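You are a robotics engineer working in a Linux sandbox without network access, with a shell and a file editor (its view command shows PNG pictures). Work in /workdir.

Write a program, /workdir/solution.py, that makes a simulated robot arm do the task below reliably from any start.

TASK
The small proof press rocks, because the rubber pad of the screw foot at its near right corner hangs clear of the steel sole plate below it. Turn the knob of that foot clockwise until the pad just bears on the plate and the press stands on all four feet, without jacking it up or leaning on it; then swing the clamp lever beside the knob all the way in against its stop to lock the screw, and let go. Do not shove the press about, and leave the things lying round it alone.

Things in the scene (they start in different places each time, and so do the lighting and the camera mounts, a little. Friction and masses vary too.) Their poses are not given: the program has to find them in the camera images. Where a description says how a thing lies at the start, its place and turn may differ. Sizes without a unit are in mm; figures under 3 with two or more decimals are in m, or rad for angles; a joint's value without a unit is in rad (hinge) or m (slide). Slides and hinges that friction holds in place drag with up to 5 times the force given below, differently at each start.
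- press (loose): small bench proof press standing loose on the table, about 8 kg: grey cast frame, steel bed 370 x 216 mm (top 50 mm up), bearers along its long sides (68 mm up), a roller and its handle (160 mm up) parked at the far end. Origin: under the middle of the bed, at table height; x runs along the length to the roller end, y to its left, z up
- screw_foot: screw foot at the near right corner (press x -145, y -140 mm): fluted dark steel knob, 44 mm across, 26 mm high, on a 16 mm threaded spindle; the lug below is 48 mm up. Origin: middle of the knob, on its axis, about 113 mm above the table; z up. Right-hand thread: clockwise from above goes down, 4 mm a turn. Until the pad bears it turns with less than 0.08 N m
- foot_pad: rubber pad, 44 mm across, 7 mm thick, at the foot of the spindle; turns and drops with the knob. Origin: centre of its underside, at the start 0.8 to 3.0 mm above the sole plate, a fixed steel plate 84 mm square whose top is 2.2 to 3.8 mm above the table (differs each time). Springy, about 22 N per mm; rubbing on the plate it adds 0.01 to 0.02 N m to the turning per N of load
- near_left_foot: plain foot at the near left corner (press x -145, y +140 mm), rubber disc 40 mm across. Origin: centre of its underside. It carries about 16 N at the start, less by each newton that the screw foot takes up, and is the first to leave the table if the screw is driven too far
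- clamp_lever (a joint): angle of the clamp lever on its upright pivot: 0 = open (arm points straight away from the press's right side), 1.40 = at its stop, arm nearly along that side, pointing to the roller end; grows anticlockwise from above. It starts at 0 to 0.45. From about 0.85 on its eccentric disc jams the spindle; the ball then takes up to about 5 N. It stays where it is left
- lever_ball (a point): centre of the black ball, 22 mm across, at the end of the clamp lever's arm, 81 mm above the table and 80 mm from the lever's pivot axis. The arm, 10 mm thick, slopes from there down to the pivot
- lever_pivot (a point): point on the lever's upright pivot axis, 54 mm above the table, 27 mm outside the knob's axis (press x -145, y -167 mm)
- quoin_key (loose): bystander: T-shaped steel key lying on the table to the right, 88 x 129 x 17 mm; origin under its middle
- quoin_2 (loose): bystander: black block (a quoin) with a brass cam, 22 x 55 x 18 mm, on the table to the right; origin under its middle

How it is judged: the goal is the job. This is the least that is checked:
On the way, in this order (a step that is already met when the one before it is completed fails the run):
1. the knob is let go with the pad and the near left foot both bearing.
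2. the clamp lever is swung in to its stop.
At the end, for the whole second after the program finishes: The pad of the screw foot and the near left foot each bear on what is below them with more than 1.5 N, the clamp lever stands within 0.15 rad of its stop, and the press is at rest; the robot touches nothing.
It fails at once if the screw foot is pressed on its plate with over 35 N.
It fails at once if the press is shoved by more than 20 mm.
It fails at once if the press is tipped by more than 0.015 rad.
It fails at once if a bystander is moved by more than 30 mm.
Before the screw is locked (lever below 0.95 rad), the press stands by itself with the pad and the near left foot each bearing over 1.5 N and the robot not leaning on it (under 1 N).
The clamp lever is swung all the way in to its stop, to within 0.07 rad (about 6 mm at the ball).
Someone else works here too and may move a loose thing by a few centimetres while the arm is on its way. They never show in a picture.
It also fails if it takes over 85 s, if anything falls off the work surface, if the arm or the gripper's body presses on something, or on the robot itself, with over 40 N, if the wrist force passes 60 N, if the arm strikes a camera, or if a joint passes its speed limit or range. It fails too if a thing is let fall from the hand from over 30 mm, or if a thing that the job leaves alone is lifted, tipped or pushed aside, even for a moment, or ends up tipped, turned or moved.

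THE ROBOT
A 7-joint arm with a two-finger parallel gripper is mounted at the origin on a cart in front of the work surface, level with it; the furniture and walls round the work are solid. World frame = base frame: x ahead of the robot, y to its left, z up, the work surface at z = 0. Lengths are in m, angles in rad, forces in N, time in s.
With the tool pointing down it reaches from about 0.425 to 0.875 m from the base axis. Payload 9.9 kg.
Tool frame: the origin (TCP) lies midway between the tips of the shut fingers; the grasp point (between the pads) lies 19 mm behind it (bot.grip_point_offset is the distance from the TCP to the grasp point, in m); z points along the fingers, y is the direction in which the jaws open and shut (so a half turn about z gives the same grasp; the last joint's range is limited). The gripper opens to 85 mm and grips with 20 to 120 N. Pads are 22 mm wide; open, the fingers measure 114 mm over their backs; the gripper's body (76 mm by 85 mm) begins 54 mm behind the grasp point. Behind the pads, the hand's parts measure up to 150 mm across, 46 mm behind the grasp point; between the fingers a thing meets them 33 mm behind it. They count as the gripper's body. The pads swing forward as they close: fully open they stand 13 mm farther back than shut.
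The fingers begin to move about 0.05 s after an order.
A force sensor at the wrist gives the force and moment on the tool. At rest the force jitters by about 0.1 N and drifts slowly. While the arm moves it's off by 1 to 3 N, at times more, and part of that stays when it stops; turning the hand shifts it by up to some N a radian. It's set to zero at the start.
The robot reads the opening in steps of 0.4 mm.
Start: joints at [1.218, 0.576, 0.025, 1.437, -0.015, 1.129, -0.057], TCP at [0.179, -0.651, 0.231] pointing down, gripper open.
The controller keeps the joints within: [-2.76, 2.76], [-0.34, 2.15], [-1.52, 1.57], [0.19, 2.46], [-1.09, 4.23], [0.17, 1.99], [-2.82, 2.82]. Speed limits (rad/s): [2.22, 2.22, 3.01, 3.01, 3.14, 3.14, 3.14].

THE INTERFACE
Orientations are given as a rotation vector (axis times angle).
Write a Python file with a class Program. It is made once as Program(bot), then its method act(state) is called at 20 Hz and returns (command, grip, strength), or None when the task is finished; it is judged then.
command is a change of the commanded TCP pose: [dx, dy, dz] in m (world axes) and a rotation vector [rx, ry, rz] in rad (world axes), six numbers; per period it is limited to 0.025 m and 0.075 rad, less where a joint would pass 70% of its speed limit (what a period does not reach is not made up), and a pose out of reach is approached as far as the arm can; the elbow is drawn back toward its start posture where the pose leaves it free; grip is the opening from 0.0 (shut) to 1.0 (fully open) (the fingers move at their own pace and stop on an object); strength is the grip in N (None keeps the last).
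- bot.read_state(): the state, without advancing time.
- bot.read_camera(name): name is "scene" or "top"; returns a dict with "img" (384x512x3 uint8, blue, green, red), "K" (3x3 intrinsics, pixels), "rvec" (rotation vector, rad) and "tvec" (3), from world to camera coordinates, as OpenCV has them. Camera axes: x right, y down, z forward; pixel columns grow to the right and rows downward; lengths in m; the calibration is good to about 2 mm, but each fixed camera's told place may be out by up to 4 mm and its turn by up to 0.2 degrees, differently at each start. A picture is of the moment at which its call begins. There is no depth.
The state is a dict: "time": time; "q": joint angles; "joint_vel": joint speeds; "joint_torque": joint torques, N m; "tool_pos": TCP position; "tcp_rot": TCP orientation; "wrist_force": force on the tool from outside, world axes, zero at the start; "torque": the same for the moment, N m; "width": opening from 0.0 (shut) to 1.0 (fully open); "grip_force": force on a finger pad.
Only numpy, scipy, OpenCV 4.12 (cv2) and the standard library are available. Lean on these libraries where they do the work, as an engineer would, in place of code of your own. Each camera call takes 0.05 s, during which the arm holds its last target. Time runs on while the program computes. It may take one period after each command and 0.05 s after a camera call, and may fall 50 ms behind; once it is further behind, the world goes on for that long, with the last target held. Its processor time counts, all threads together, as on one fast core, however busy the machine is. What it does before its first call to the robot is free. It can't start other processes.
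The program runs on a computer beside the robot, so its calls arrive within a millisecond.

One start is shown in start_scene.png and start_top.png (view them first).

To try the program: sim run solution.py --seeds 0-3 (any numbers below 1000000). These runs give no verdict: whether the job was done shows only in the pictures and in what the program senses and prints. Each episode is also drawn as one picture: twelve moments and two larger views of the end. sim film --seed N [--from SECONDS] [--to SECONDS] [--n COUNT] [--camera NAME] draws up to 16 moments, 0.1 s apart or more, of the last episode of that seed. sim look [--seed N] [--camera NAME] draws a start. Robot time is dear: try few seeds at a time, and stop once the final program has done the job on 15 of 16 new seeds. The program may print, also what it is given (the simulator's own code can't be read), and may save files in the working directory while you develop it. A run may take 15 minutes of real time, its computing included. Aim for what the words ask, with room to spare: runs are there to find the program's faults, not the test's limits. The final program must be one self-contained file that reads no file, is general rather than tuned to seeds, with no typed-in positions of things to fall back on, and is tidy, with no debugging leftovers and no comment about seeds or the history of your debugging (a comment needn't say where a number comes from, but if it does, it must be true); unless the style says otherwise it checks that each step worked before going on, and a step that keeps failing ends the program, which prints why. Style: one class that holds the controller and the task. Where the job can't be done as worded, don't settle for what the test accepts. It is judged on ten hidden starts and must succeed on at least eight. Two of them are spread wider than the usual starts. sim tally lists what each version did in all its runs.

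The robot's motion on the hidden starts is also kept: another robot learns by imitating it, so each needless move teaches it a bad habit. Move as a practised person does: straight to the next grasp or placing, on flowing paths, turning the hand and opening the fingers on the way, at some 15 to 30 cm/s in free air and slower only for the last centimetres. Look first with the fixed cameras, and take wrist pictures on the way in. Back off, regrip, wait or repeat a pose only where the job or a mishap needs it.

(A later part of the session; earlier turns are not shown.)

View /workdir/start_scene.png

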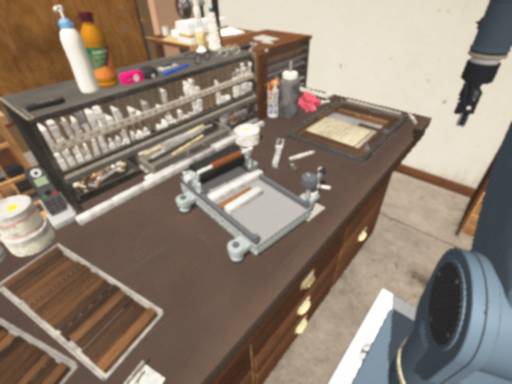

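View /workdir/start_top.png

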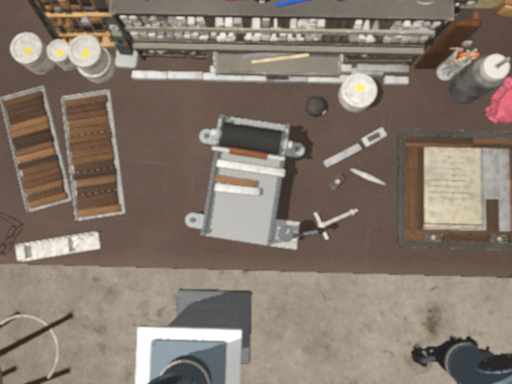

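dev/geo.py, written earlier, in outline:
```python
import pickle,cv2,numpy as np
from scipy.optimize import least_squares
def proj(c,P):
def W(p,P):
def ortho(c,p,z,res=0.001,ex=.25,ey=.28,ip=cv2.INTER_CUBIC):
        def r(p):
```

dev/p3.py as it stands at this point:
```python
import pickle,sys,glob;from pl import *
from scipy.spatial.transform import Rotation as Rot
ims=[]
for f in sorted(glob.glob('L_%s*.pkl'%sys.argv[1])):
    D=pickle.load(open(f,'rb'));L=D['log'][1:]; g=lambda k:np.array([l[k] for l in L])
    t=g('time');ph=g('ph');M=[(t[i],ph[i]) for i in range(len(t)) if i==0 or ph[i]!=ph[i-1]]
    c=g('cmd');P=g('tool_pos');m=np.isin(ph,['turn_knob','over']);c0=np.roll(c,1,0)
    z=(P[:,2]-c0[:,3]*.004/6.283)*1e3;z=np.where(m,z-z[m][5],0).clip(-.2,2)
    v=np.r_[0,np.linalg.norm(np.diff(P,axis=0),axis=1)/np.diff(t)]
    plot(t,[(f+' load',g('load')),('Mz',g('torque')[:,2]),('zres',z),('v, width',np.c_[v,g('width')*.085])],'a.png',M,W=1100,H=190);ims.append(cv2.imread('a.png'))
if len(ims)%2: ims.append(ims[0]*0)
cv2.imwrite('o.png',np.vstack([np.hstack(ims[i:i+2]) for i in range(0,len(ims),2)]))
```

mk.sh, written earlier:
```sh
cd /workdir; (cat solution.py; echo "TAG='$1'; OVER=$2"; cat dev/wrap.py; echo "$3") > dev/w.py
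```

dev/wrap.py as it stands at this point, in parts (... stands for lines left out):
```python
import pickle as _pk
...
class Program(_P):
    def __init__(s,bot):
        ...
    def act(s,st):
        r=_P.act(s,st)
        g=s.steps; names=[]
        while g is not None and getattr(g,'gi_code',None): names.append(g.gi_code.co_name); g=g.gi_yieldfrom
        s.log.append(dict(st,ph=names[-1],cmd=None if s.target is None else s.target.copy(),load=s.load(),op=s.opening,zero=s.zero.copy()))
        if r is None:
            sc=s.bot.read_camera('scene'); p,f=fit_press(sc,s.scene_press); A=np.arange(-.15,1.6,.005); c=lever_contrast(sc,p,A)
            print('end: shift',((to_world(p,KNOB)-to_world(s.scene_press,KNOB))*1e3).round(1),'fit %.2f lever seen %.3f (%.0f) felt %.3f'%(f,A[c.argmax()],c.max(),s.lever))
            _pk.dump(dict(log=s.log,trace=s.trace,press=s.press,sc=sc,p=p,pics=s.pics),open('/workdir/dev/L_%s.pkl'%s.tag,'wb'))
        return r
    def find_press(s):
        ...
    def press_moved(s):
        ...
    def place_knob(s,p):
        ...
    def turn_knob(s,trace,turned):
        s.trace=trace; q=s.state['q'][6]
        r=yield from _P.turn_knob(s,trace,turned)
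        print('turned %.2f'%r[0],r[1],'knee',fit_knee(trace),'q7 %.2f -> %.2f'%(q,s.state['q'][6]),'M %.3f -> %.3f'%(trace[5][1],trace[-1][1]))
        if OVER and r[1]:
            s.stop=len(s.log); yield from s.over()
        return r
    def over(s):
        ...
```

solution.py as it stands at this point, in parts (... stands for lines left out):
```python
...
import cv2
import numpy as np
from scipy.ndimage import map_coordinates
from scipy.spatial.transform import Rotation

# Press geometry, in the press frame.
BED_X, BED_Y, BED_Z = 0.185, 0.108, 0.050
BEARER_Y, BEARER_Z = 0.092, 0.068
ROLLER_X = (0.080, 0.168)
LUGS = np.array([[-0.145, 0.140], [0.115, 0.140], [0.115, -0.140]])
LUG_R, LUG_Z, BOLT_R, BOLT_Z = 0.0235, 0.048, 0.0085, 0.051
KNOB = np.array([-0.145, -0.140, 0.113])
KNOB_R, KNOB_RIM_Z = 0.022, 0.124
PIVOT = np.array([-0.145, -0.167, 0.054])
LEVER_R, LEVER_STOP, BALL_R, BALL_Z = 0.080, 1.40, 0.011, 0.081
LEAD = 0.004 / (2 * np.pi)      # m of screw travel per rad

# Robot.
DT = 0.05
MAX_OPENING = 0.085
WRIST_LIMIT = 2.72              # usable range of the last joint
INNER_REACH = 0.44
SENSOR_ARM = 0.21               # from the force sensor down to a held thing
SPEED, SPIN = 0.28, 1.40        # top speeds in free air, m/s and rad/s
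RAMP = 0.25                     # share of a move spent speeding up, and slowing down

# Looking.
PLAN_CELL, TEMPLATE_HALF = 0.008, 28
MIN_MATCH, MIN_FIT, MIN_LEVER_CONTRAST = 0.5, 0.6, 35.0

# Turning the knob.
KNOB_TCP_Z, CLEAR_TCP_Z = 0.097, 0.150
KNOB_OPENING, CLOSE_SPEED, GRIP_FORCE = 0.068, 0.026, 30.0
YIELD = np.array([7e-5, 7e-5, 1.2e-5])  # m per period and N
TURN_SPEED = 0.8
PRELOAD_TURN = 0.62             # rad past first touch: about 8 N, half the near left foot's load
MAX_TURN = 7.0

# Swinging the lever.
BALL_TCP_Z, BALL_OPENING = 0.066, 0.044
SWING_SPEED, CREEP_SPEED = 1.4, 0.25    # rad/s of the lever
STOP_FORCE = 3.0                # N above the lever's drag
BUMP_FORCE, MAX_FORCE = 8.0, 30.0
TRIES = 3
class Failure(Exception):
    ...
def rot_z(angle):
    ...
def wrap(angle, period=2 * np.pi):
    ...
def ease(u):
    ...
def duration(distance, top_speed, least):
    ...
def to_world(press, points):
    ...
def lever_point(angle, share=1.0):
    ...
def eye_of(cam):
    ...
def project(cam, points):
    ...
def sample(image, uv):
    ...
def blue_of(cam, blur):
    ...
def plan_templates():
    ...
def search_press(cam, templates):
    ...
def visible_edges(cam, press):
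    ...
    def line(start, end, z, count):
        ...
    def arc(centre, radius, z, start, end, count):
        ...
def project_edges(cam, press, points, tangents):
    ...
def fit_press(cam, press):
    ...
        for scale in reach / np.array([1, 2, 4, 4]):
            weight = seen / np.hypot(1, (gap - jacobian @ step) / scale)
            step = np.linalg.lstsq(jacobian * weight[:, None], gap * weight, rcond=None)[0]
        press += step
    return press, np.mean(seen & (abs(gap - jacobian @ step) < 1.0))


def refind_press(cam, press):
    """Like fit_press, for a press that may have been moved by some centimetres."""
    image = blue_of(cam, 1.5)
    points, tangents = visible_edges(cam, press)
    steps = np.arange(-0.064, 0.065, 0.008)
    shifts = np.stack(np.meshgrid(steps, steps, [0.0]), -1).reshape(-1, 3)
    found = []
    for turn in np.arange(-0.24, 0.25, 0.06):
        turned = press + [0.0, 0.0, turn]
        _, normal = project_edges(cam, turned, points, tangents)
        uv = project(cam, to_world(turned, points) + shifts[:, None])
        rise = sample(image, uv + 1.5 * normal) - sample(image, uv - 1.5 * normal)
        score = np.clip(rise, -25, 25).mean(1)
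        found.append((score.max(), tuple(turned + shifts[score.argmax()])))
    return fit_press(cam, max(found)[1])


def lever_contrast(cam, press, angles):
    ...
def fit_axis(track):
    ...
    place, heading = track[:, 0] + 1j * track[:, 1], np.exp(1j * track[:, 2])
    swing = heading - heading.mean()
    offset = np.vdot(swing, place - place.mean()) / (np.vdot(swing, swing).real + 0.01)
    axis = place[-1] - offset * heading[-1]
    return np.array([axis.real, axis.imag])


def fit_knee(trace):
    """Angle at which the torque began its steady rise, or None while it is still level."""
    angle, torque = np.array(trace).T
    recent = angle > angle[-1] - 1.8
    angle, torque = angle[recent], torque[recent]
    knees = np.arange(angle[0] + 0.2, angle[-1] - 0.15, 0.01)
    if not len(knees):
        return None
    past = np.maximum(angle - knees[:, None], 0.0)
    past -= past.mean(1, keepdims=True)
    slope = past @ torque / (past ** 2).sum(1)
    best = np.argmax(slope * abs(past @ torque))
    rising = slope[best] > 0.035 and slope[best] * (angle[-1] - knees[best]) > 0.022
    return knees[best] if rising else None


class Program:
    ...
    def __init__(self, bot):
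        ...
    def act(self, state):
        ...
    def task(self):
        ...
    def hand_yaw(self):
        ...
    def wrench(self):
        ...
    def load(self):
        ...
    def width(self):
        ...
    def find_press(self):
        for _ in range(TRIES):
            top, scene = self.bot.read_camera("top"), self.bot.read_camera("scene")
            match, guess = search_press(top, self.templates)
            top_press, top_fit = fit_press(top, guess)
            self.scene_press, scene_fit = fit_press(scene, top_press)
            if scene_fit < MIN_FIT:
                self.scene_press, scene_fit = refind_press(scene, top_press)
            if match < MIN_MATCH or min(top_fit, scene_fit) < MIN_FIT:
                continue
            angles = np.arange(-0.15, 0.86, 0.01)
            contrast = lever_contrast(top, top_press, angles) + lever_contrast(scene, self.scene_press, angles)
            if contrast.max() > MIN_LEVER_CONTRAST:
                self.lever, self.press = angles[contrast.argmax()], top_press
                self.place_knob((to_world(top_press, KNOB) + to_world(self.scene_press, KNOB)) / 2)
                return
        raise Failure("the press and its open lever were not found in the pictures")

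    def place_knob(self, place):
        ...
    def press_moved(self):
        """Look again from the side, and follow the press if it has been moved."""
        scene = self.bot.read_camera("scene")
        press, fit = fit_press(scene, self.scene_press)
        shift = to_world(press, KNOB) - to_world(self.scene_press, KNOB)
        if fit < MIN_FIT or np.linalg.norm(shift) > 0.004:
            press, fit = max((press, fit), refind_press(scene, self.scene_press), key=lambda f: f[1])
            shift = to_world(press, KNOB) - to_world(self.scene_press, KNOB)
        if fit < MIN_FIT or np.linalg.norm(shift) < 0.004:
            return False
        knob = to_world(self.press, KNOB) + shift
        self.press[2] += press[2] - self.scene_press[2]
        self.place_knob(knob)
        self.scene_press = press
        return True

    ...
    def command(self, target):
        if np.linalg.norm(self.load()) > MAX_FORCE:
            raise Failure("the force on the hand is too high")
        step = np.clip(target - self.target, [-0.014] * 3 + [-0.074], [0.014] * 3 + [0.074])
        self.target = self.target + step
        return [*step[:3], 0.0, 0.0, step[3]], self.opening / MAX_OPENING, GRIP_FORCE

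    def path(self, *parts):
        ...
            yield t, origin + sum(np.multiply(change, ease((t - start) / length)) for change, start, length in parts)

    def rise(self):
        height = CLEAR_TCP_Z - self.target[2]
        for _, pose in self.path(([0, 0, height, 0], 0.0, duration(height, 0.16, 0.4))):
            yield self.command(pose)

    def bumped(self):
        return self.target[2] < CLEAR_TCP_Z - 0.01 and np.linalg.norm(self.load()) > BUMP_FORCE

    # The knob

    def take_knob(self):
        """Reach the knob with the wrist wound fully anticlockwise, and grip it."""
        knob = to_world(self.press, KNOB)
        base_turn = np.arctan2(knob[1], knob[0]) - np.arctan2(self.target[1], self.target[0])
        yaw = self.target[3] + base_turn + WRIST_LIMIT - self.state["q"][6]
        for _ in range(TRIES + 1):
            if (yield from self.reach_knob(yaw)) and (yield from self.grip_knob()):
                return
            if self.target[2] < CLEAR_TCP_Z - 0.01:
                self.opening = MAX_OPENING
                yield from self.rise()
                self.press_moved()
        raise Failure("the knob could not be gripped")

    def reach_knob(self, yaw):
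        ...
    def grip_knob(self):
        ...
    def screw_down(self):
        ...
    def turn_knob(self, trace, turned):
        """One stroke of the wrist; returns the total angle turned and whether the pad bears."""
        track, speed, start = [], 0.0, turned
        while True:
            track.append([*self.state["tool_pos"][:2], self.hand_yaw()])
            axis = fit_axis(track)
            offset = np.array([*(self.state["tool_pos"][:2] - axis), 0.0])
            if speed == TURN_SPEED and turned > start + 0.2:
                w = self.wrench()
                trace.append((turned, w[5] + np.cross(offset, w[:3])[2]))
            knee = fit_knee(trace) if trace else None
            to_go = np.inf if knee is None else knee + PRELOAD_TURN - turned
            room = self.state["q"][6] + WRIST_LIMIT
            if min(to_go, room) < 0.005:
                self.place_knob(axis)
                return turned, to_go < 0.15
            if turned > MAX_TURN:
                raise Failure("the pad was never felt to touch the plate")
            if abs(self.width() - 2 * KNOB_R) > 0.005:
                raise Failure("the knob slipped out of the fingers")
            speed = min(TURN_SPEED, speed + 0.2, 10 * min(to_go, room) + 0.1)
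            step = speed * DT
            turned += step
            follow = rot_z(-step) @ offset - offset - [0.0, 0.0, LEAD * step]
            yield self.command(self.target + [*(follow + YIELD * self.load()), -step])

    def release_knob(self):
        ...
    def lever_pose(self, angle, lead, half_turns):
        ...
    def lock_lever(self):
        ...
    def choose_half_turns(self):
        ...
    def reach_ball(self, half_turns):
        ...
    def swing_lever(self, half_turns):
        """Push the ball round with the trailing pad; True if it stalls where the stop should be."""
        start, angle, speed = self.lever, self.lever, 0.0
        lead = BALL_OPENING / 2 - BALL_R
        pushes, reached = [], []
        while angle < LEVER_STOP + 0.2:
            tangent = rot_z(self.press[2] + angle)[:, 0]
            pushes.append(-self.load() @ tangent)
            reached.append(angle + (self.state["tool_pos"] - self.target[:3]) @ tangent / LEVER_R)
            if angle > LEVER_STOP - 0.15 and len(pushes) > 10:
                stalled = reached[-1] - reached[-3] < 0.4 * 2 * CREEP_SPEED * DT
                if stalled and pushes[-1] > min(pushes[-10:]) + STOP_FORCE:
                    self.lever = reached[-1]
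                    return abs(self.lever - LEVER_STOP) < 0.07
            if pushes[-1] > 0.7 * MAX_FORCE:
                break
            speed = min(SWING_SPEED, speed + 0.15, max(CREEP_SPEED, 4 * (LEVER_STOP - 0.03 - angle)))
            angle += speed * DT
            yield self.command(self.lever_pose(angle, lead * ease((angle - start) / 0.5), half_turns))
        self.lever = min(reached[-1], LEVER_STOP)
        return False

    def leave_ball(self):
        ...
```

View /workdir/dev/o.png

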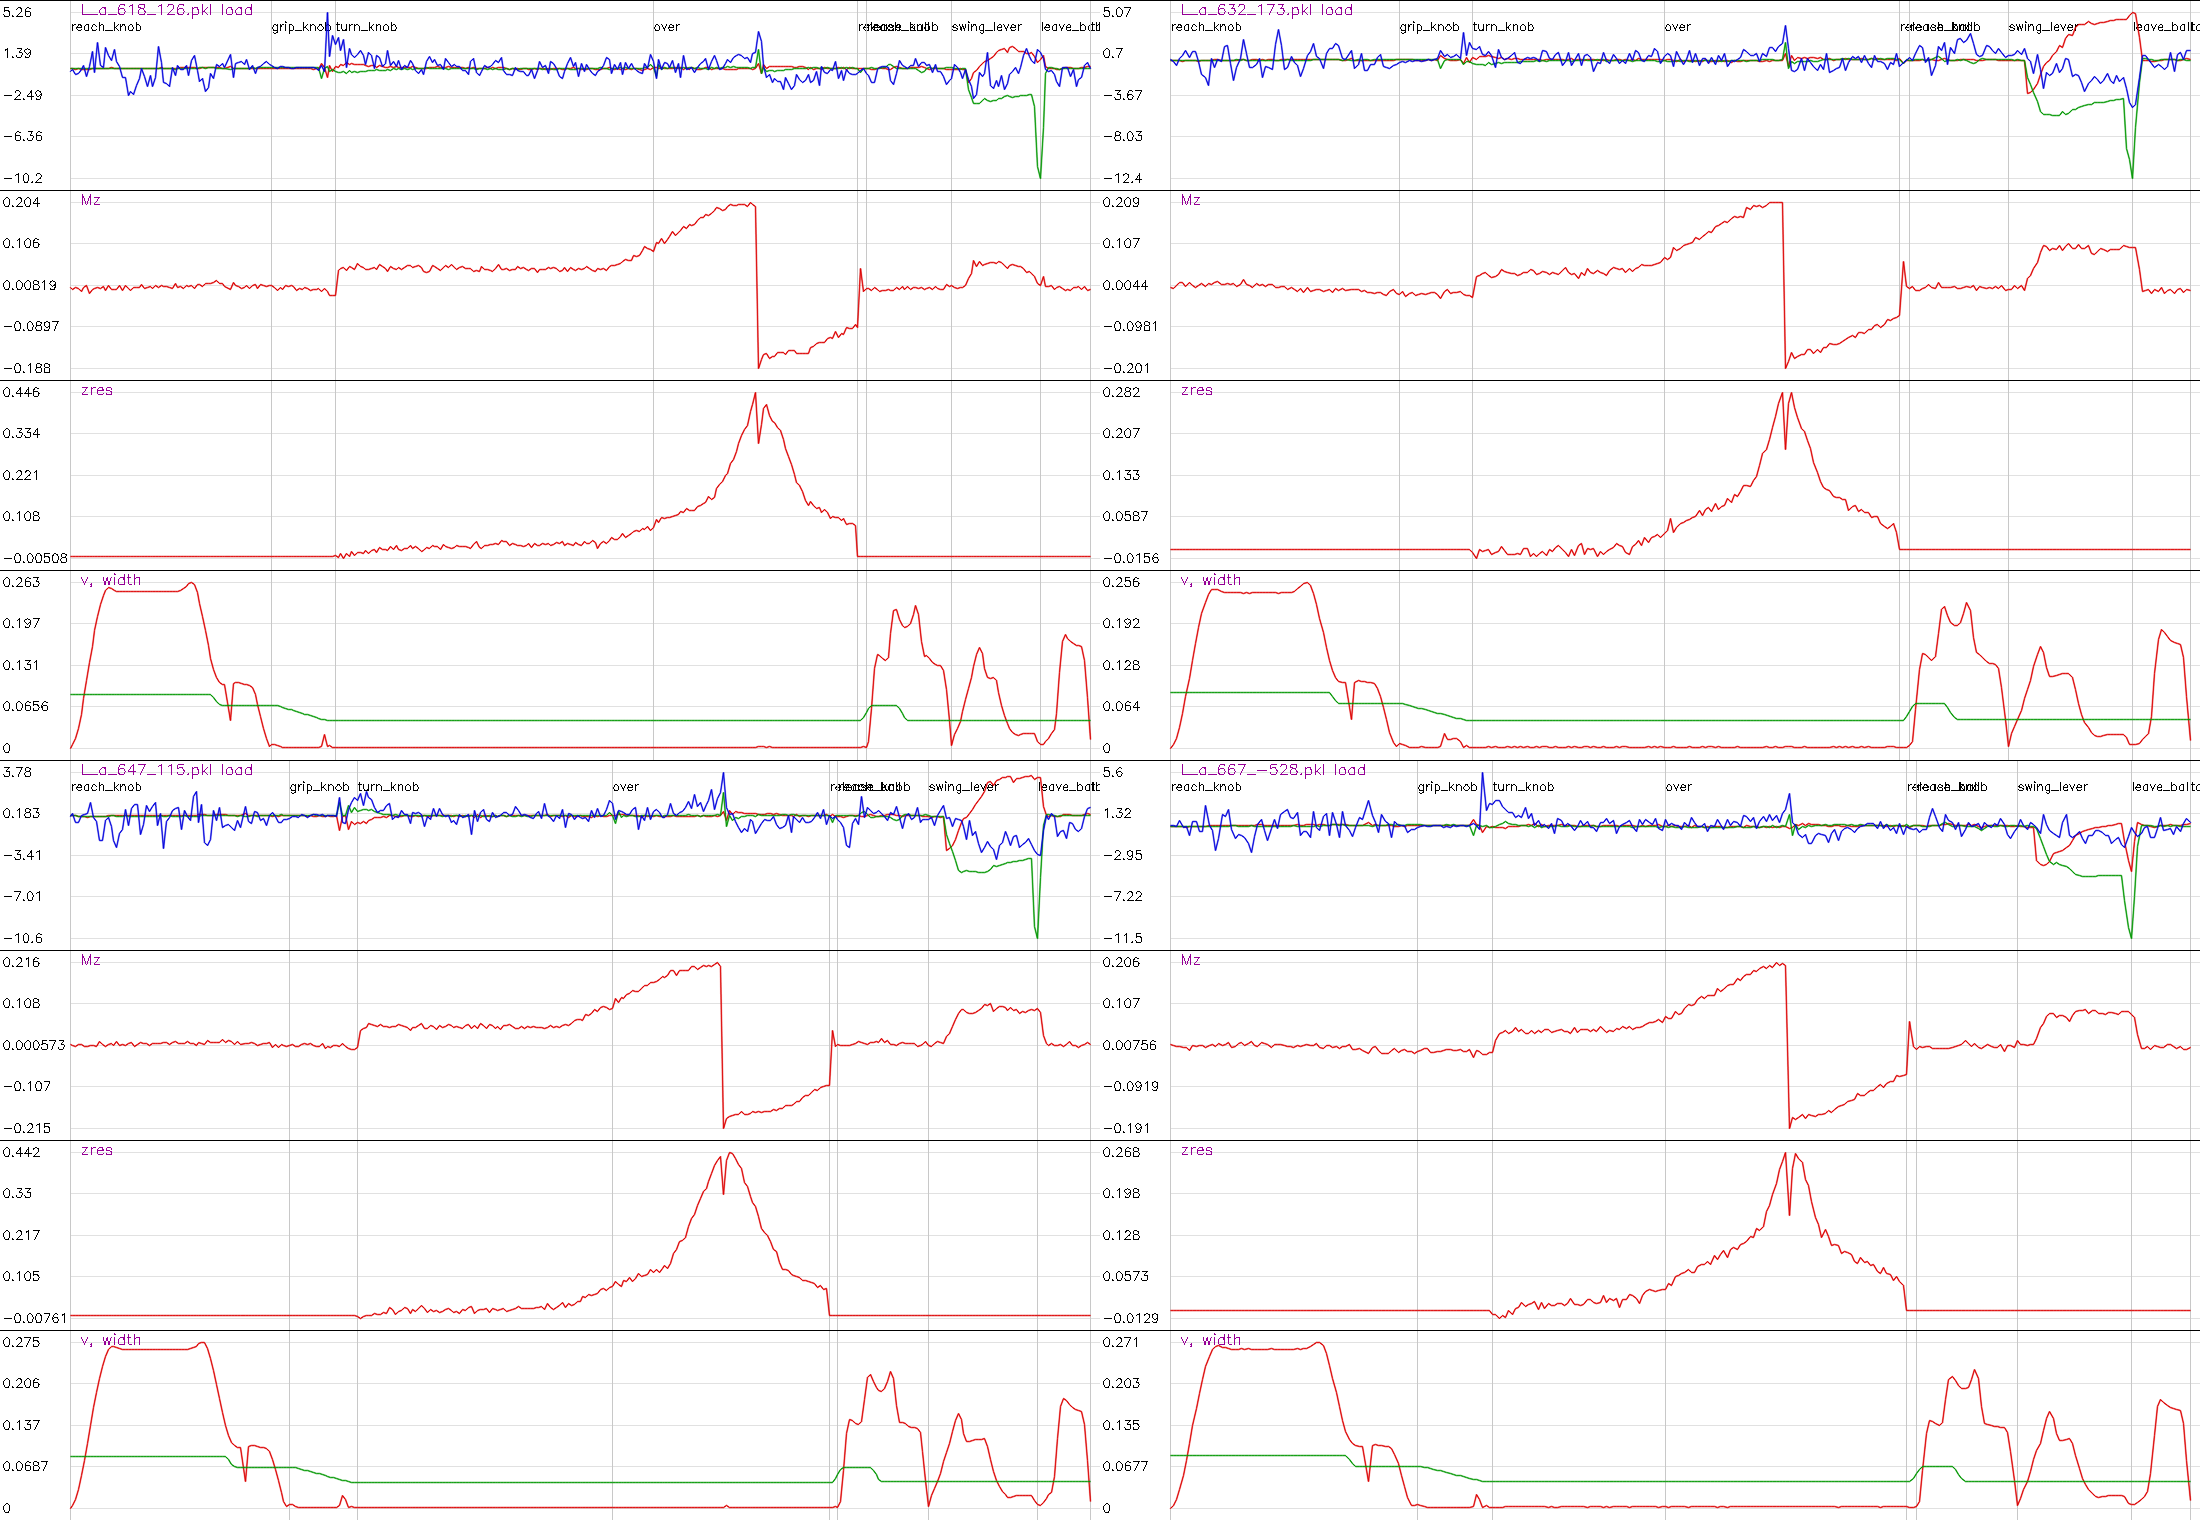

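```bash
cd /workdir/dev; cat > p4.py <<'E'
import sys,glob,pickle;sys.path.insert(0,'..')
from solution import *
ims=[]
for f in sorted(glob.glob('L_%s*.pkl'%sys.argv[1])):
    D=pickle.load(open(f,'rb'));c=D['sc'];u,v=project(c,to_world(D['p'],np.array([-.1,-.07,.08]))).astype(int)
    im=cv2.resize(c['img'][v-65:v+65,u-75:u+70],None,fx=4,fy=4,interpolation=cv2.INTER_CUBIC)
    for uv in [*project(c,to_world(D['p'],visible_edges(c,D['p'])[0])),project(c,to_world(D['p'],lever_point(1.4)))]: cv2.circle(im,tuple(((uv-[u-75,v-65]+.5)*4).astype(int)),1,(0,255,0),-1)
    ims.append(im)
while len(ims)%4: ims.append(ims[0]*0)
cv2.imwrite('e.png',np.vstack([np.hstack(ims[i:i+4]) for i in range(0,len(ims),4)]))
E
python3 p4.py a; cd ..; sim film --seed 1 --from 13 --to 17.5 --n 16
```

View /workdir/dev/e.png

View /workdir/pics/film_17_1.png

```text
picture: /workdir/pics/part_0_1.png
```

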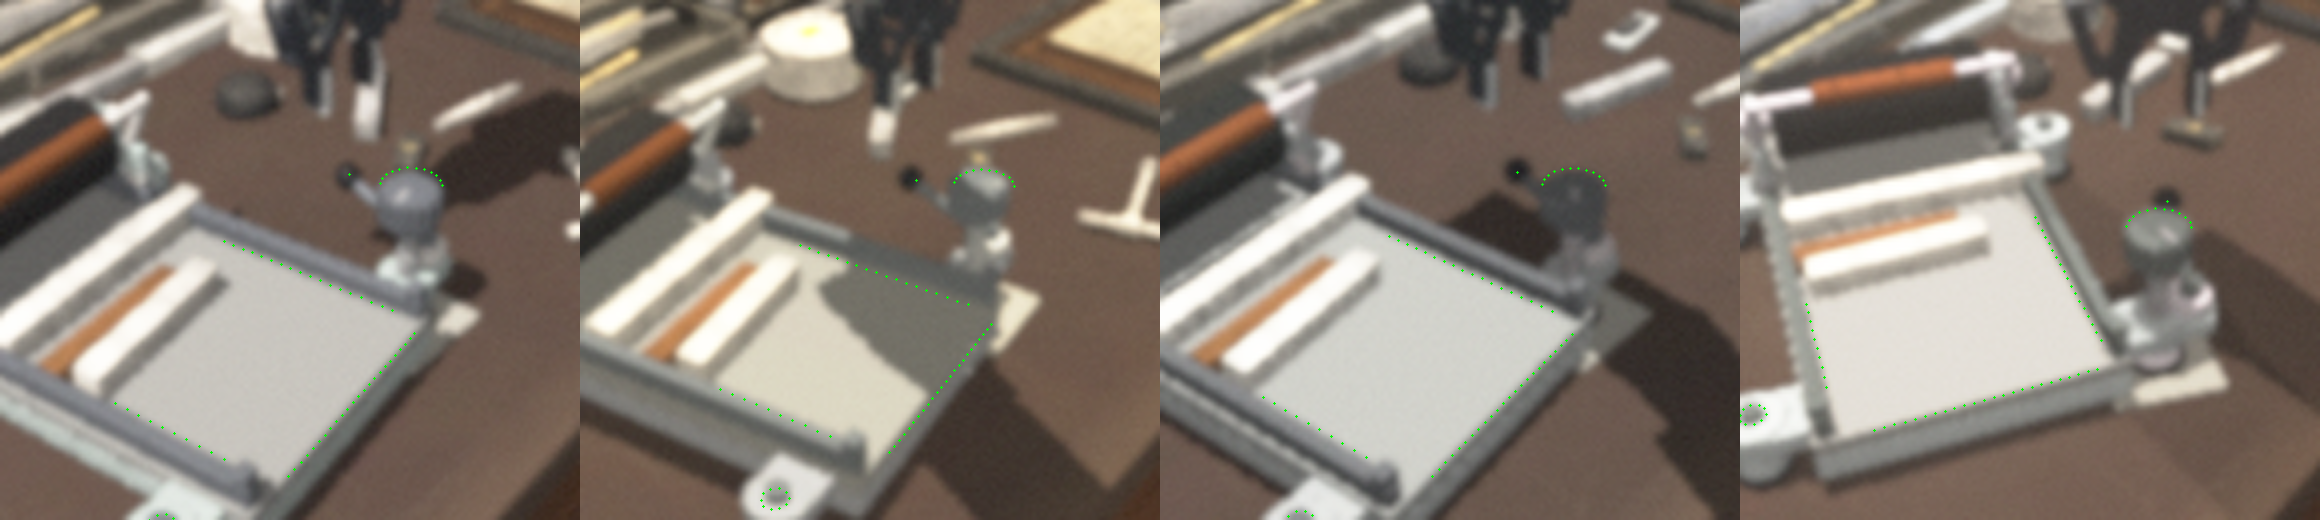

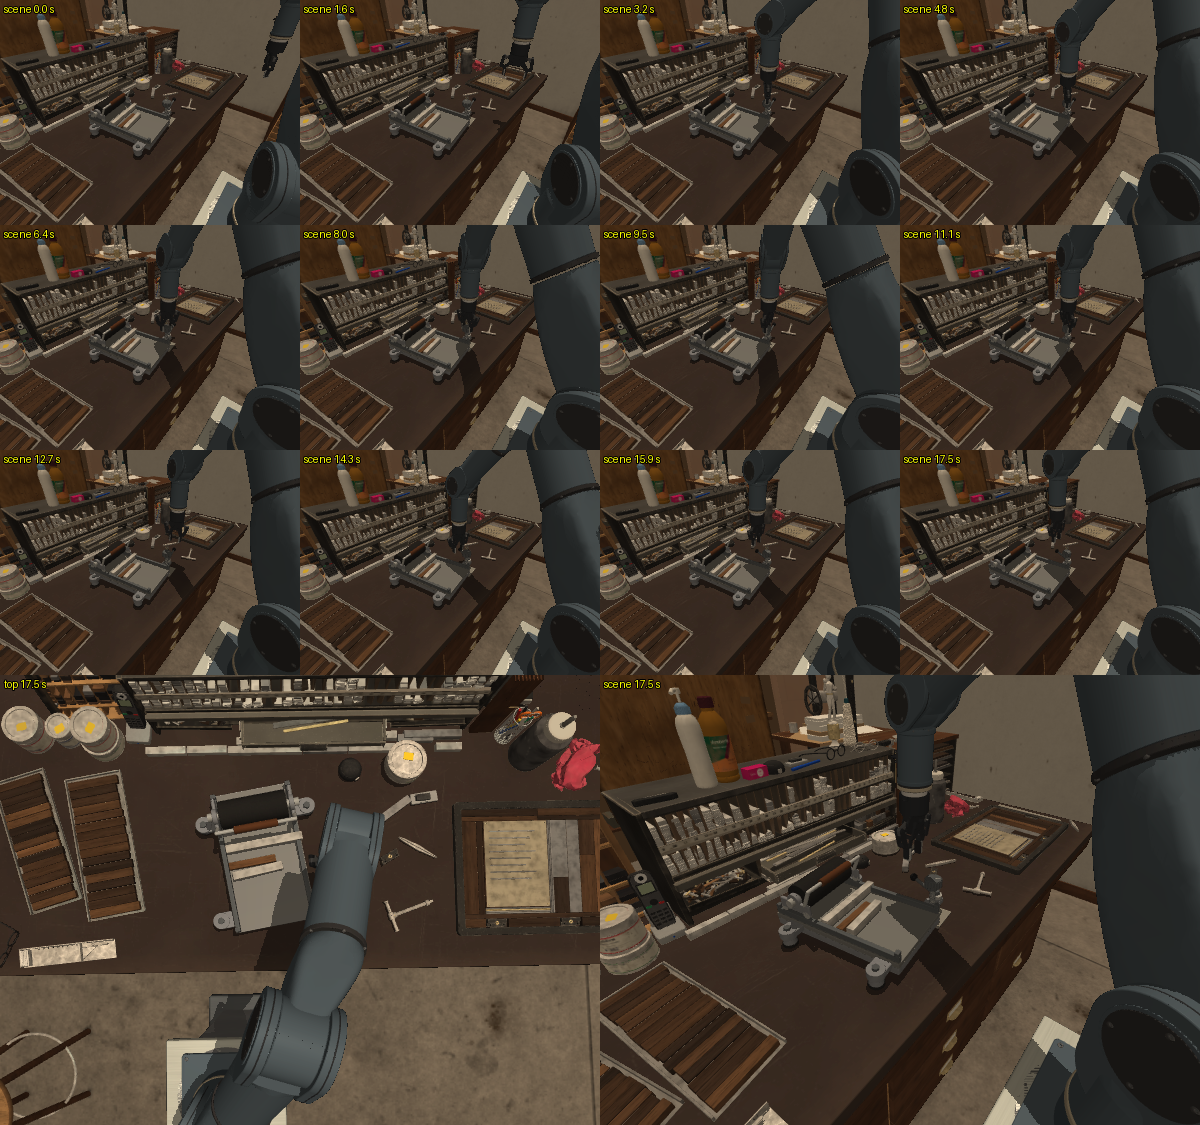

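```bash
cd /workdir/dev; cat > t2.py <<'E'
import sys,pickle;sys.path.insert(0,'..')
from solution import *
import geo
D=geo.D;T=plan_templates();V=[]
for d in D:
    p=fit_press(d['top'],search_press(d['top'],T)[1])[0];V+=[(d['top'],p),(d['scene'],fit_press(d['scene'],p)[0])]
# search (x,z) of cross edges that are strong in every view
I=[blue_of(c,.7) for c,p in V]
for name,xr,zr,ys,sg in(('longfar',(.04,.06),(.06,.09),(-.07,.07),1),('longnear',(.015,.035),(.05,.09),(-.07,.07),-1),('woodfar',(-.01,.01),(.05,.08),(-.02,.06),-1),('woodnear',(-.03,-.01),(.05,.08),(-.02,.06),1)):
    R=[]
    for x in np.arange(*xr,.0005):
      for z in np.arange(*zr,.001):
        P=np.linspace([x,ys[0],z],[x,ys[1],z],10);t=np.tile([0,sg,0],(10,1));r=[]
        for (c,p),im in zip(V,I):
            uv,n=project_edges(c,p,P,t);r.append((sample(im,uv+.7*n)-sample(im,uv-.7*n)).mean())
        R.append((np.mean(r),x,z,r))
    b=max(R);print(name,np.round(b[:3],4),np.round(b[3][::2]),np.round(b[3][1::2]))
E
python3 t2.py
```

```text
longfar [35.9632  0.0465  0.075 ] [  8.  45.  48.  45.  32.  -4.  16.  24.  14. -16.  10.  43.] [45. 58. 42. 54. 63. 43. 54. 71. 52. 29. 46. 41.]
longnear [3.85992e+01 2.60000e-02 6.90000e-02] [25. 45. 33. 38. 30. 38. 39. 29. 21. 42. 28. 28.] [49. 50. 44. 47. 44. 47. 56. 52. 29. 54. 46. 10.]
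woodfar [ 3.72768e+01 -2.00000e-03  6.70000e-02] [52. 47. 49. 42. 49. 46. 50. 49. 42. 51. 52. 41.] [39. 31. 35. 34.  7. 39. 38.  8. 17. 29. 35. 16.]
woodnear [ 6.15721e+01 -2.15000e-02  7.20000e-02] [61. 67. 63. 61. 62. 59. 66. 60. 49. 66. 61. 68.] [65. 57. 56. 62. 60. 66. 61. 61. 57. 68. 63. 59.]
```

```bash
cd /workdir; python3 - <<'E'
s=open('solution.py').read()
def rep(a,b):
    global s
    assert s.count(a)==1,a
    s=s.replace(a,b)
rep('''ROLLER_X = (0.080, 0.168)
''','''ROLLER_X = (0.080, 0.168)
BAR_X, BAR_Z = (0.0255, 0.0465), 0.073    # the long white bar across the bed
STRIP_X, STRIP_Z = -0.0215, 0.072         # where the short white bar meets the wooden strip
''')
rep('''    else:
        away =''','''    else:
        line((BAR_X[0], 0.07), (BAR_X[0], -0.07), BAR_Z - 0.003, 12)
        line((BAR_X[1], -0.07), (BAR_X[1], 0.07), BAR_Z + 0.002, 12)
        line((STRIP_X, -0.02), (STRIP_X, 0.06), STRIP_Z, 10)
        away =''')
rep("BAR_X, BAR_Z = (0.0255, 0.0465), 0.073    # the long white bar across the bed","BAR_X, BAR_Z = (0.026, 0.0465), (0.069, 0.075)  # edges of the long white bar across the bed")
rep("STRIP_X, STRIP_Z = -0.0215, 0.072         #","STRIP_X, STRIP_Z = -0.0215, 0.072               #")
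rep("BAR_Z - 0.003","BAR_Z[0]");rep("BAR_Z + 0.002","BAR_Z[1]")
rep("PRELOAD_TURN = 0.62             # rad past first touch: about 8 N, half the near left foot's load","PRELOAD_TURN = 0.72             # rad past first touch, a little under halfway to lifting the near left foot")
rep('''        lead = BALL_OPENING / 2 - BALL_R
        pushes, reached = [], []
''','''        lead = BALL_OPENING / 2 - BALL_R
        give, pushes, reached = np.zeros(3), [], []
''')
rep('''            tangent = rot_z(self.press[2] + angle)[:, 0]
            pushes.append(-self.load() @ tangent)
''','''            frame = rot_z(self.press[2] + angle)
            tangent, load = frame[:, 0], self.load() @ frame
            give = np.clip(give + YIELD * load * [0, 1, 1], -0.004, 0.004)
            pushes.append(-load[0])
''')
rep('''            yield self.command(self.lever_pose(angle, lead * ease((angle - start) / 0.5), half_turns))
''','''            pose = self.lever_pose(angle, lead * ease((angle - start) / 0.5), half_turns)
            yield self.command(pose + [*(frame @ give), 0.0])
''')
open('solution.py','w').write(s)
E
cd dev; cat > t3.py <<'E'
import sys,pickle,glob,time;sys.path.insert(0,'..')
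from solution import *
import geo
T=plan_templates();rng=np.random.default_rng(0)
V=[]
for d in geo.D:
    p=fit_press(d['top'],search_press(d['top'],T)[1])[0];p2,f=fit_press(d['scene'],p);V.append((d['scene'],p2))
    print(((to_world(p2,KNOB)-to_world(p,KNOB))*1e3).round(1),round(f,2),end=' | ')
print()
for f in sorted(glob.glob('L_*.pkl')):
    D=pickle.load(open(f,'rb'));V.append((D['sc'],refind_press(D['sc'],D['p'])[0]))
for c,p in V:
    o=[]
    for i in range(8):
        g=p+rng.uniform(-1,1,3)*[.045,.045,.15];t=time.process_time();r,f=refind_press(c,g);t=time.process_time()-t
        o.append((round(np.linalg.norm(to_world(r,KNOB)-to_world(p,KNOB))*1e3),round(float(f),2),round(float(fit_press(c,g)[1]),2)))
    print(p.round(3),o,round(t,3))
E
python3 t3.py
```

```text
[2.4 4.3 0. ] 0.99 | [-8.6  7.3  0. ] 0.97 | [-6.8 -1.   0. ] 0.97 | [ 2.8 -0.4  0. ] 0.88 | [ 5.2 -1.7  0. ] 1.0 | [3.1 1.9 0. ] 0.97 | [5.5 0.7 0. ] 0.92 | [-5.7  2.2  0. ] 0.99 | [ 0.  -0.8  0. ] 0.97 | [-7.8  0.9  0. ] 0.95 | [5.1 0.7 0. ] 1.0 | [3.6 1.7 0. ] 0.84 | 
[ 0.648 -0.014  0.119] [(0, 1.0, 0.98), (0, 0.99, 0.32), (0, 0.99, 1.0), (0, 1.0, 0.19), (0, 0.99, 0.67), (0, 0.99, 0.16), (0, 1.0, 0.99), (0, 0.99, 0.33)] 0.059
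[ 0.614 -0.054  0.123] [(0, 0.97, 0.61), (0, 0.97, 0.27), (0, 0.97, 0.97), (0, 0.97, 0.97), (0, 0.97, 0.97), (0, 0.96, 0.97), (0, 0.96, 0.97), (0, 0.97, 0.24)] 0.058
[0.637 0.006 0.247] [(0, 0.97, 0.42), (0, 0.97, 0.46), (0, 0.97, 0.98), (0, 0.97, 0.97), (0, 0.97, 0.97), (0, 0.97, 0.98), (0, 0.98, 0.46), (0, 0.98, 0.38)] 0.058
[ 0.633 -0.106  0.178] [(0, 0.88, 0.47), (0, 0.88, 0.88), (0, 0.88, 0.39), (0, 0.88, 0.88), (0, 0.88, 0.88), (0, 0.88, 0.25), (0, 0.88, 0.15), (0, 0.88, 0.15)] 0.059
[ 0.67  -0.095 -0.516] [(0, 1.0, 0.55), (0, 1.0, 1.0), (0, 1.0, 0.3), (0, 1.0, 1.0), (0, 1.0, 0.27), (0, 1.0, 0.25), (0, 1.0, 1.0), (0, 1.0, 0.26)] 0.061
[ 0.591  0.016 -0.027] [(0, 0.97, 0.97), (0, 0.97, 0.97), (0, 0.97, 0.35), (0, 0.97, 0.97), (0, 0.97, 0.97), (0, 0.97, 0.97), (0, 0.97, 0.24), (0, 0.97, 0.54)] 0.061
[ 0.708 -0.033  0.125] [(0, 0.92, 0.5), (0, 0.92, 0.92), (0, 0.92, 0.37), (0, 0.92, 0.92), (0, 0.92, 0.65), (0, 0.92, 0.25), (0, 0.92, 0.92), (0, 0.92, 0.93)] 0.057
[ 0.636 -0.073 -0.312] [(0, 0.99, 0.99), (0, 0.99, 0.25), (0, 0.99, 0.57), (0, 0.99, 0.57), (0, 0.99, 0.99), (0, 0.99, 0.57), (0, 0.99, 0.57), (0, 0.99, 0.63)] 0.058
[ 0.594 -0.155 -0.39 ] [(0, 0.97, 0.61), (0, 0.97, 0.62), (0, 0.97, 0.75), (0, 0.97, 0.53), (0, 0.97, 0.97), (0, 0.97, 0.53), (0, 0.97, 0.97), (0, 0.97, 0.97)] 0.057
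[0.583 0.027 0.005] [(0, 0.95, 0.35), (0, 0.95, 0.49), (0, 0.95, 0.25), (0, 0.95, 0.95), (0, 0.95, 0.95), (0, 0.95, 0.95), (0, 0.95, 0.33), (0, 0.95, 0.95)] 0.057
[ 0.624 -0.056  0.018] [(0, 1.0, 0.17), (0, 1.0, 1.0), (0, 1.0, 0.51), (0, 1.0, 1.0), (0, 1.0, 0.14), (0, 1.0, 0.51), (0, 1.0, 1.0), (0, 1.0, 0.5)] 0.061
[ 0.71  -0.017 -0.295] [(0, 0.83, 0.83), (0, 0.83, 0.28), (0, 0.83, 0.47), (0, 0.83, 0.51), (0, 0.83, 0.81), (0, 0.83, 0.23), (0, 0.84, 0.24), (0, 0.83, 0.84)] 0.057
[ 0.614 -0.054  0.123] [(0, 0.92, 0.53), (0, 0.92, 0.39), (0, 0.92, 0.92), (0, 0.92, 0.3), (0, 0.92, 0.83), (0, 0.92, 0.92), (0, 0.92, 0.92), (0, 0.92, 0.92)] 0.068
[ 0.632 -0.105  0.173] [(0, 0.64, 0.64), (0, 0.64, 0.32), (0, 0.64, 0.42), (0, 0.64, 0.25), (0, 0.64, 0.65), (0, 0.64, 0.64), (0, 0.64, 0.25), (0, 0.64, 0.31)] 0.058
[ 0.648 -0.014  0.117] [(0, 0.89, 0.89), (0, 0.89, 0.68), (0, 0.89, 0.89), (0, 0.89, 0.4), (0, 0.89, 0.54), (0, 0.89, 0.34), (0, 0.89, 0.22), (0, 0.89, 0.89)] 0.058
[ 0.67  -0.095 -0.518] [(0, 1.0, 1.0), (0, 1.0, 0.62), (0, 1.0, 0.62), (0, 1.0, 0.57), (0, 1.0, 0.56), (0, 1.0, 1.0), (0, 1.0, 1.0), (0, 1.0, 0.25)] 0.058
```

```bash
cd /workdir; python3 - <<'E'
s=open('solution.py').read()
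def rep(a,b):
    global s
    assert s.count(a)==1,a
    s=s.replace(a,b)
rep('''def refind_press(cam, press):
    """Like fit_press, for a press that may have been moved by some centimetres."""
''','''def locate_press(cam, press):
    """Like fit_press, but searches some centimetres round the guess if the fit there is poor."""
    near = fit_press(cam, press)
    if near[1] > GOOD_FIT:
        return near
''')
rep("    return fit_press(cam, max(found)[1])","    return max(near, fit_press(cam, max(found)[1]), key=lambda result: result[1])")
rep("MIN_MATCH, MIN_FIT, MIN_LEVER_CONTRAST = 0.5, 0.6, 35.0","MIN_MATCH, MIN_FIT, GOOD_FIT, MIN_LEVER_CONTRAST = 0.45, 0.5, 0.85, 35.0")
rep('''fit_press(scene, top_press)
            if scene_fit < MIN_FIT:
                self.scene_press, scene_fit = refind_press(scene, top_press)
''','''locate_press(scene, top_press)
''')
rep('''        scene = self.bot.read_camera("scene")
        press, fit = fit_press(scene, self.scene_press)
        shift = to_world(press, KNOB) - to_world(self.scene_press, KNOB)
        if fit < MIN_FIT or np.linalg.norm(shift) > 0.004:
            press, fit = max((press, fit), refind_press(scene, self.scene_press), key=lambda f: f[1])
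            shift = to_world(press, KNOB) - to_world(self.scene_press, KNOB)
''','''        press, fit = locate_press(self.bot.read_camera("scene"), self.scene_press)
        shift = to_world(press, KNOB) - to_world(self.scene_press, KNOB)
''')
rep('''def fit_knee(trace):
    """Angle at which the torque began its steady rise, or None while it is still level."""
''','''def bearing_angle(trace):
    """Knob angle to stop at, from the knee in (angle, torque); infinite while the torque is level."""
''')
rep('''    if not len(knees):
        return None
''','''    if not len(knees):
        return np.inf
''')
rep('''    rising = slope[best] > 0.035 and slope[best] * (angle[-1] - knees[best]) > 0.022
    return knees[best] if rising else None
''','''    if slope[best] < 0.035 or slope[best] * (angle[-1] - knees[best]) < 0.022:
        return np.inf
    return knees[best] + np.clip(PRELOAD_TORQUE / slope[best], *PRELOAD_TURN)
''')
rep("PRELOAD_TURN = 0.72             # rad past first touch, a little under halfway to lifting the near left foot",
"PRELOAD_TURN = (0.68, 0.90)     # rad past first touch; the near left foot lifts at about 1.5\nPRELOAD_TORQUE = 0.05           # N m of added torque sought within that range")
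rep('''            knee = fit_knee(trace) if trace else None
            to_go = np.inf if knee is None else knee + PRELOAD_TURN - turned
''','''            to_go = bearing_angle(trace) - turned if trace else np.inf
''')
rep('''        step = np.clip(''','''        if not self.is_low():
            self.zero += 0.15 * self.wrench()
        step = np.clip(''')
rep('''    def bumped(self):
        return self.target[2] < CLEAR_TCP_Z - 0.01 and''','''    def is_low(self):
        """Whether the fingers are low enough to touch the knob or the lever."""
        return self.target[2] < CLEAR_TCP_Z - 0.01

    def bumped(self):
        return self.is_low() and''')
rep("            if self.target[2] < CLEAR_TCP_Z - 0.01:","            if self.is_low():")
open('solution.py','w').write(s)
s=open('dev/wrap.py').read()
s=s.replace("'knee',fit_knee(trace)","'stop %.2f'%bearing_angle(trace)").replace("p,f=fit_press(sc","p,f=locate_press(sc")
open('dev/wrap.py','w').write(s)
E
sh dev/mk.sh b 0 "
WRIST_LIMIT=1.6
_Q=Program
class Program(_Q):
    def find_press(s):
        _Q.find_press(s); d=np.array([.03,-.025,.05]); s.press+=d; s.scene_press+=d
    def release_knob(s):
        yield from _Q.release_knob(s)
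    def lock_lever(s):
        global WRIST_LIMIT; WRIST_LIMIT=2.72
        s.lever+=.6
        yield from _Q.lock_lever(s)
"; sim run dev/w.py --seeds 2; 
sh dev/mk.sh b 1 "
_Q=Program
class Program(_Q):
    def find_press(s):
        _Q.find_press(s); s.press[:2]+=[.004,.004]
"; sim run dev/w.py --seeds 5-7; cd dev; python3 p3.py b
```

View /workdir/dev/o.png

```text
seed 2: ran (25.35 s)
  peaks (forces smoothed over 0.04 s; joint_speed as a share of its limit): {'wrist_N': 8.98, 'joint_speed': 0.41}
  printed:
    knob corr [-4.3  3.7]
    b_617_126 [ 0.618 -0.057  0.126] lever 0.31
    knob corr [-30.   25.1]
    moved [-0.03   0.025 -0.05 ]
    knob corr [ 0.1 -2. ]
    turned 3.63 False stop inf q7 1.40 -> -1.60 M 0.046 -> 0.048
    knob corr [0. 0.]
    turned 4.58 True stop 4.58 q7 0.84 -> 0.16 M 0.046 -> 0.096
    still [0. 0. 0.]
    The press stands on four feet and the screw is locked.
    end: shift [-0.1  0.1  0. ] fit 0.92 lever seen 1.435 (41) felt 1.409
seed 2 drawn, picture: /workdir/pics/film_18_2.png
1 run
seed 5: ran (19.95 s, 0.15 s of it while the program computed)
  peaks (forces smoothed over 0.04 s; joint_speed as a share of its limit): {'wrist_N': 8.38, 'joint_speed': 0.38}
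  printed:
    knob corr [2.7 0.4]
    b_705_117 [ 0.706 -0.034  0.117] lever 0.48
    still [0. 0. 0.]
    knob corr [-4.8 -4.2]
    turned 4.37 True stop 4.37 q7 2.44 -> -1.21 M 0.026 -> 0.107
    The press stands on four feet and the screw is locked.
    end: shift [0.1 1.1 0. ] fit 0.92 lever seen 1.360 (55) felt 1.415
seed 6: ran (18.62 s, 0.22 s of it while the program computed)
  peaks (forces smoothed over 0.04 s; joint_speed as a share of its limit): {'wrist_N': 13.65, 'joint_speed': 0.46}
  printed:
    knob corr [1.6 0.9]
    b_589_-27 [ 0.59   0.015 -0.028] lever 0.06
    still [0. 0. 0.]
    knob corr [-6.2 -2.7]
    turned 2.97 True stop 2.97 q7 2.36 -> 0.13 M 0.055 -> 0.089
    The press stands on four feet and the screw is locked.
    end: shift [-0.2  0.5  0. ] fit 0.89 lever seen 1.390 (54) felt 1.413
seed 7: ran (20.92 s, 0.07 s of it while the program computed)
  peaks (forces smoothed over 0.04 s; joint_speed as a share of its limit): {'wrist_N': 13.18, 'joint_speed': 0.44}
  printed:
    knob corr [-2.8  1.1]
    b_638_-312 [ 0.639 -0.075 -0.312] lever 0.22
    still [0. 0. 0.]
    knob corr [-2.4 -5.2]
    turned 4.60 True stop 4.60 q7 2.39 -> -1.35 M 0.044 -> 0.108
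    The press stands on four feet and the screw is locked.
    end: shift [-0.3  0.9  0. ] fit 0.89 lever seen 1.390 (81) felt 1.413
seed 5 drawn, picture: /workdir/pics/film_21_5.png
seed 6 drawn, picture: /workdir/pics/film_21_6.png
seed 7 drawn, picture: /workdir/pics/film_21_7.png
3 run
```

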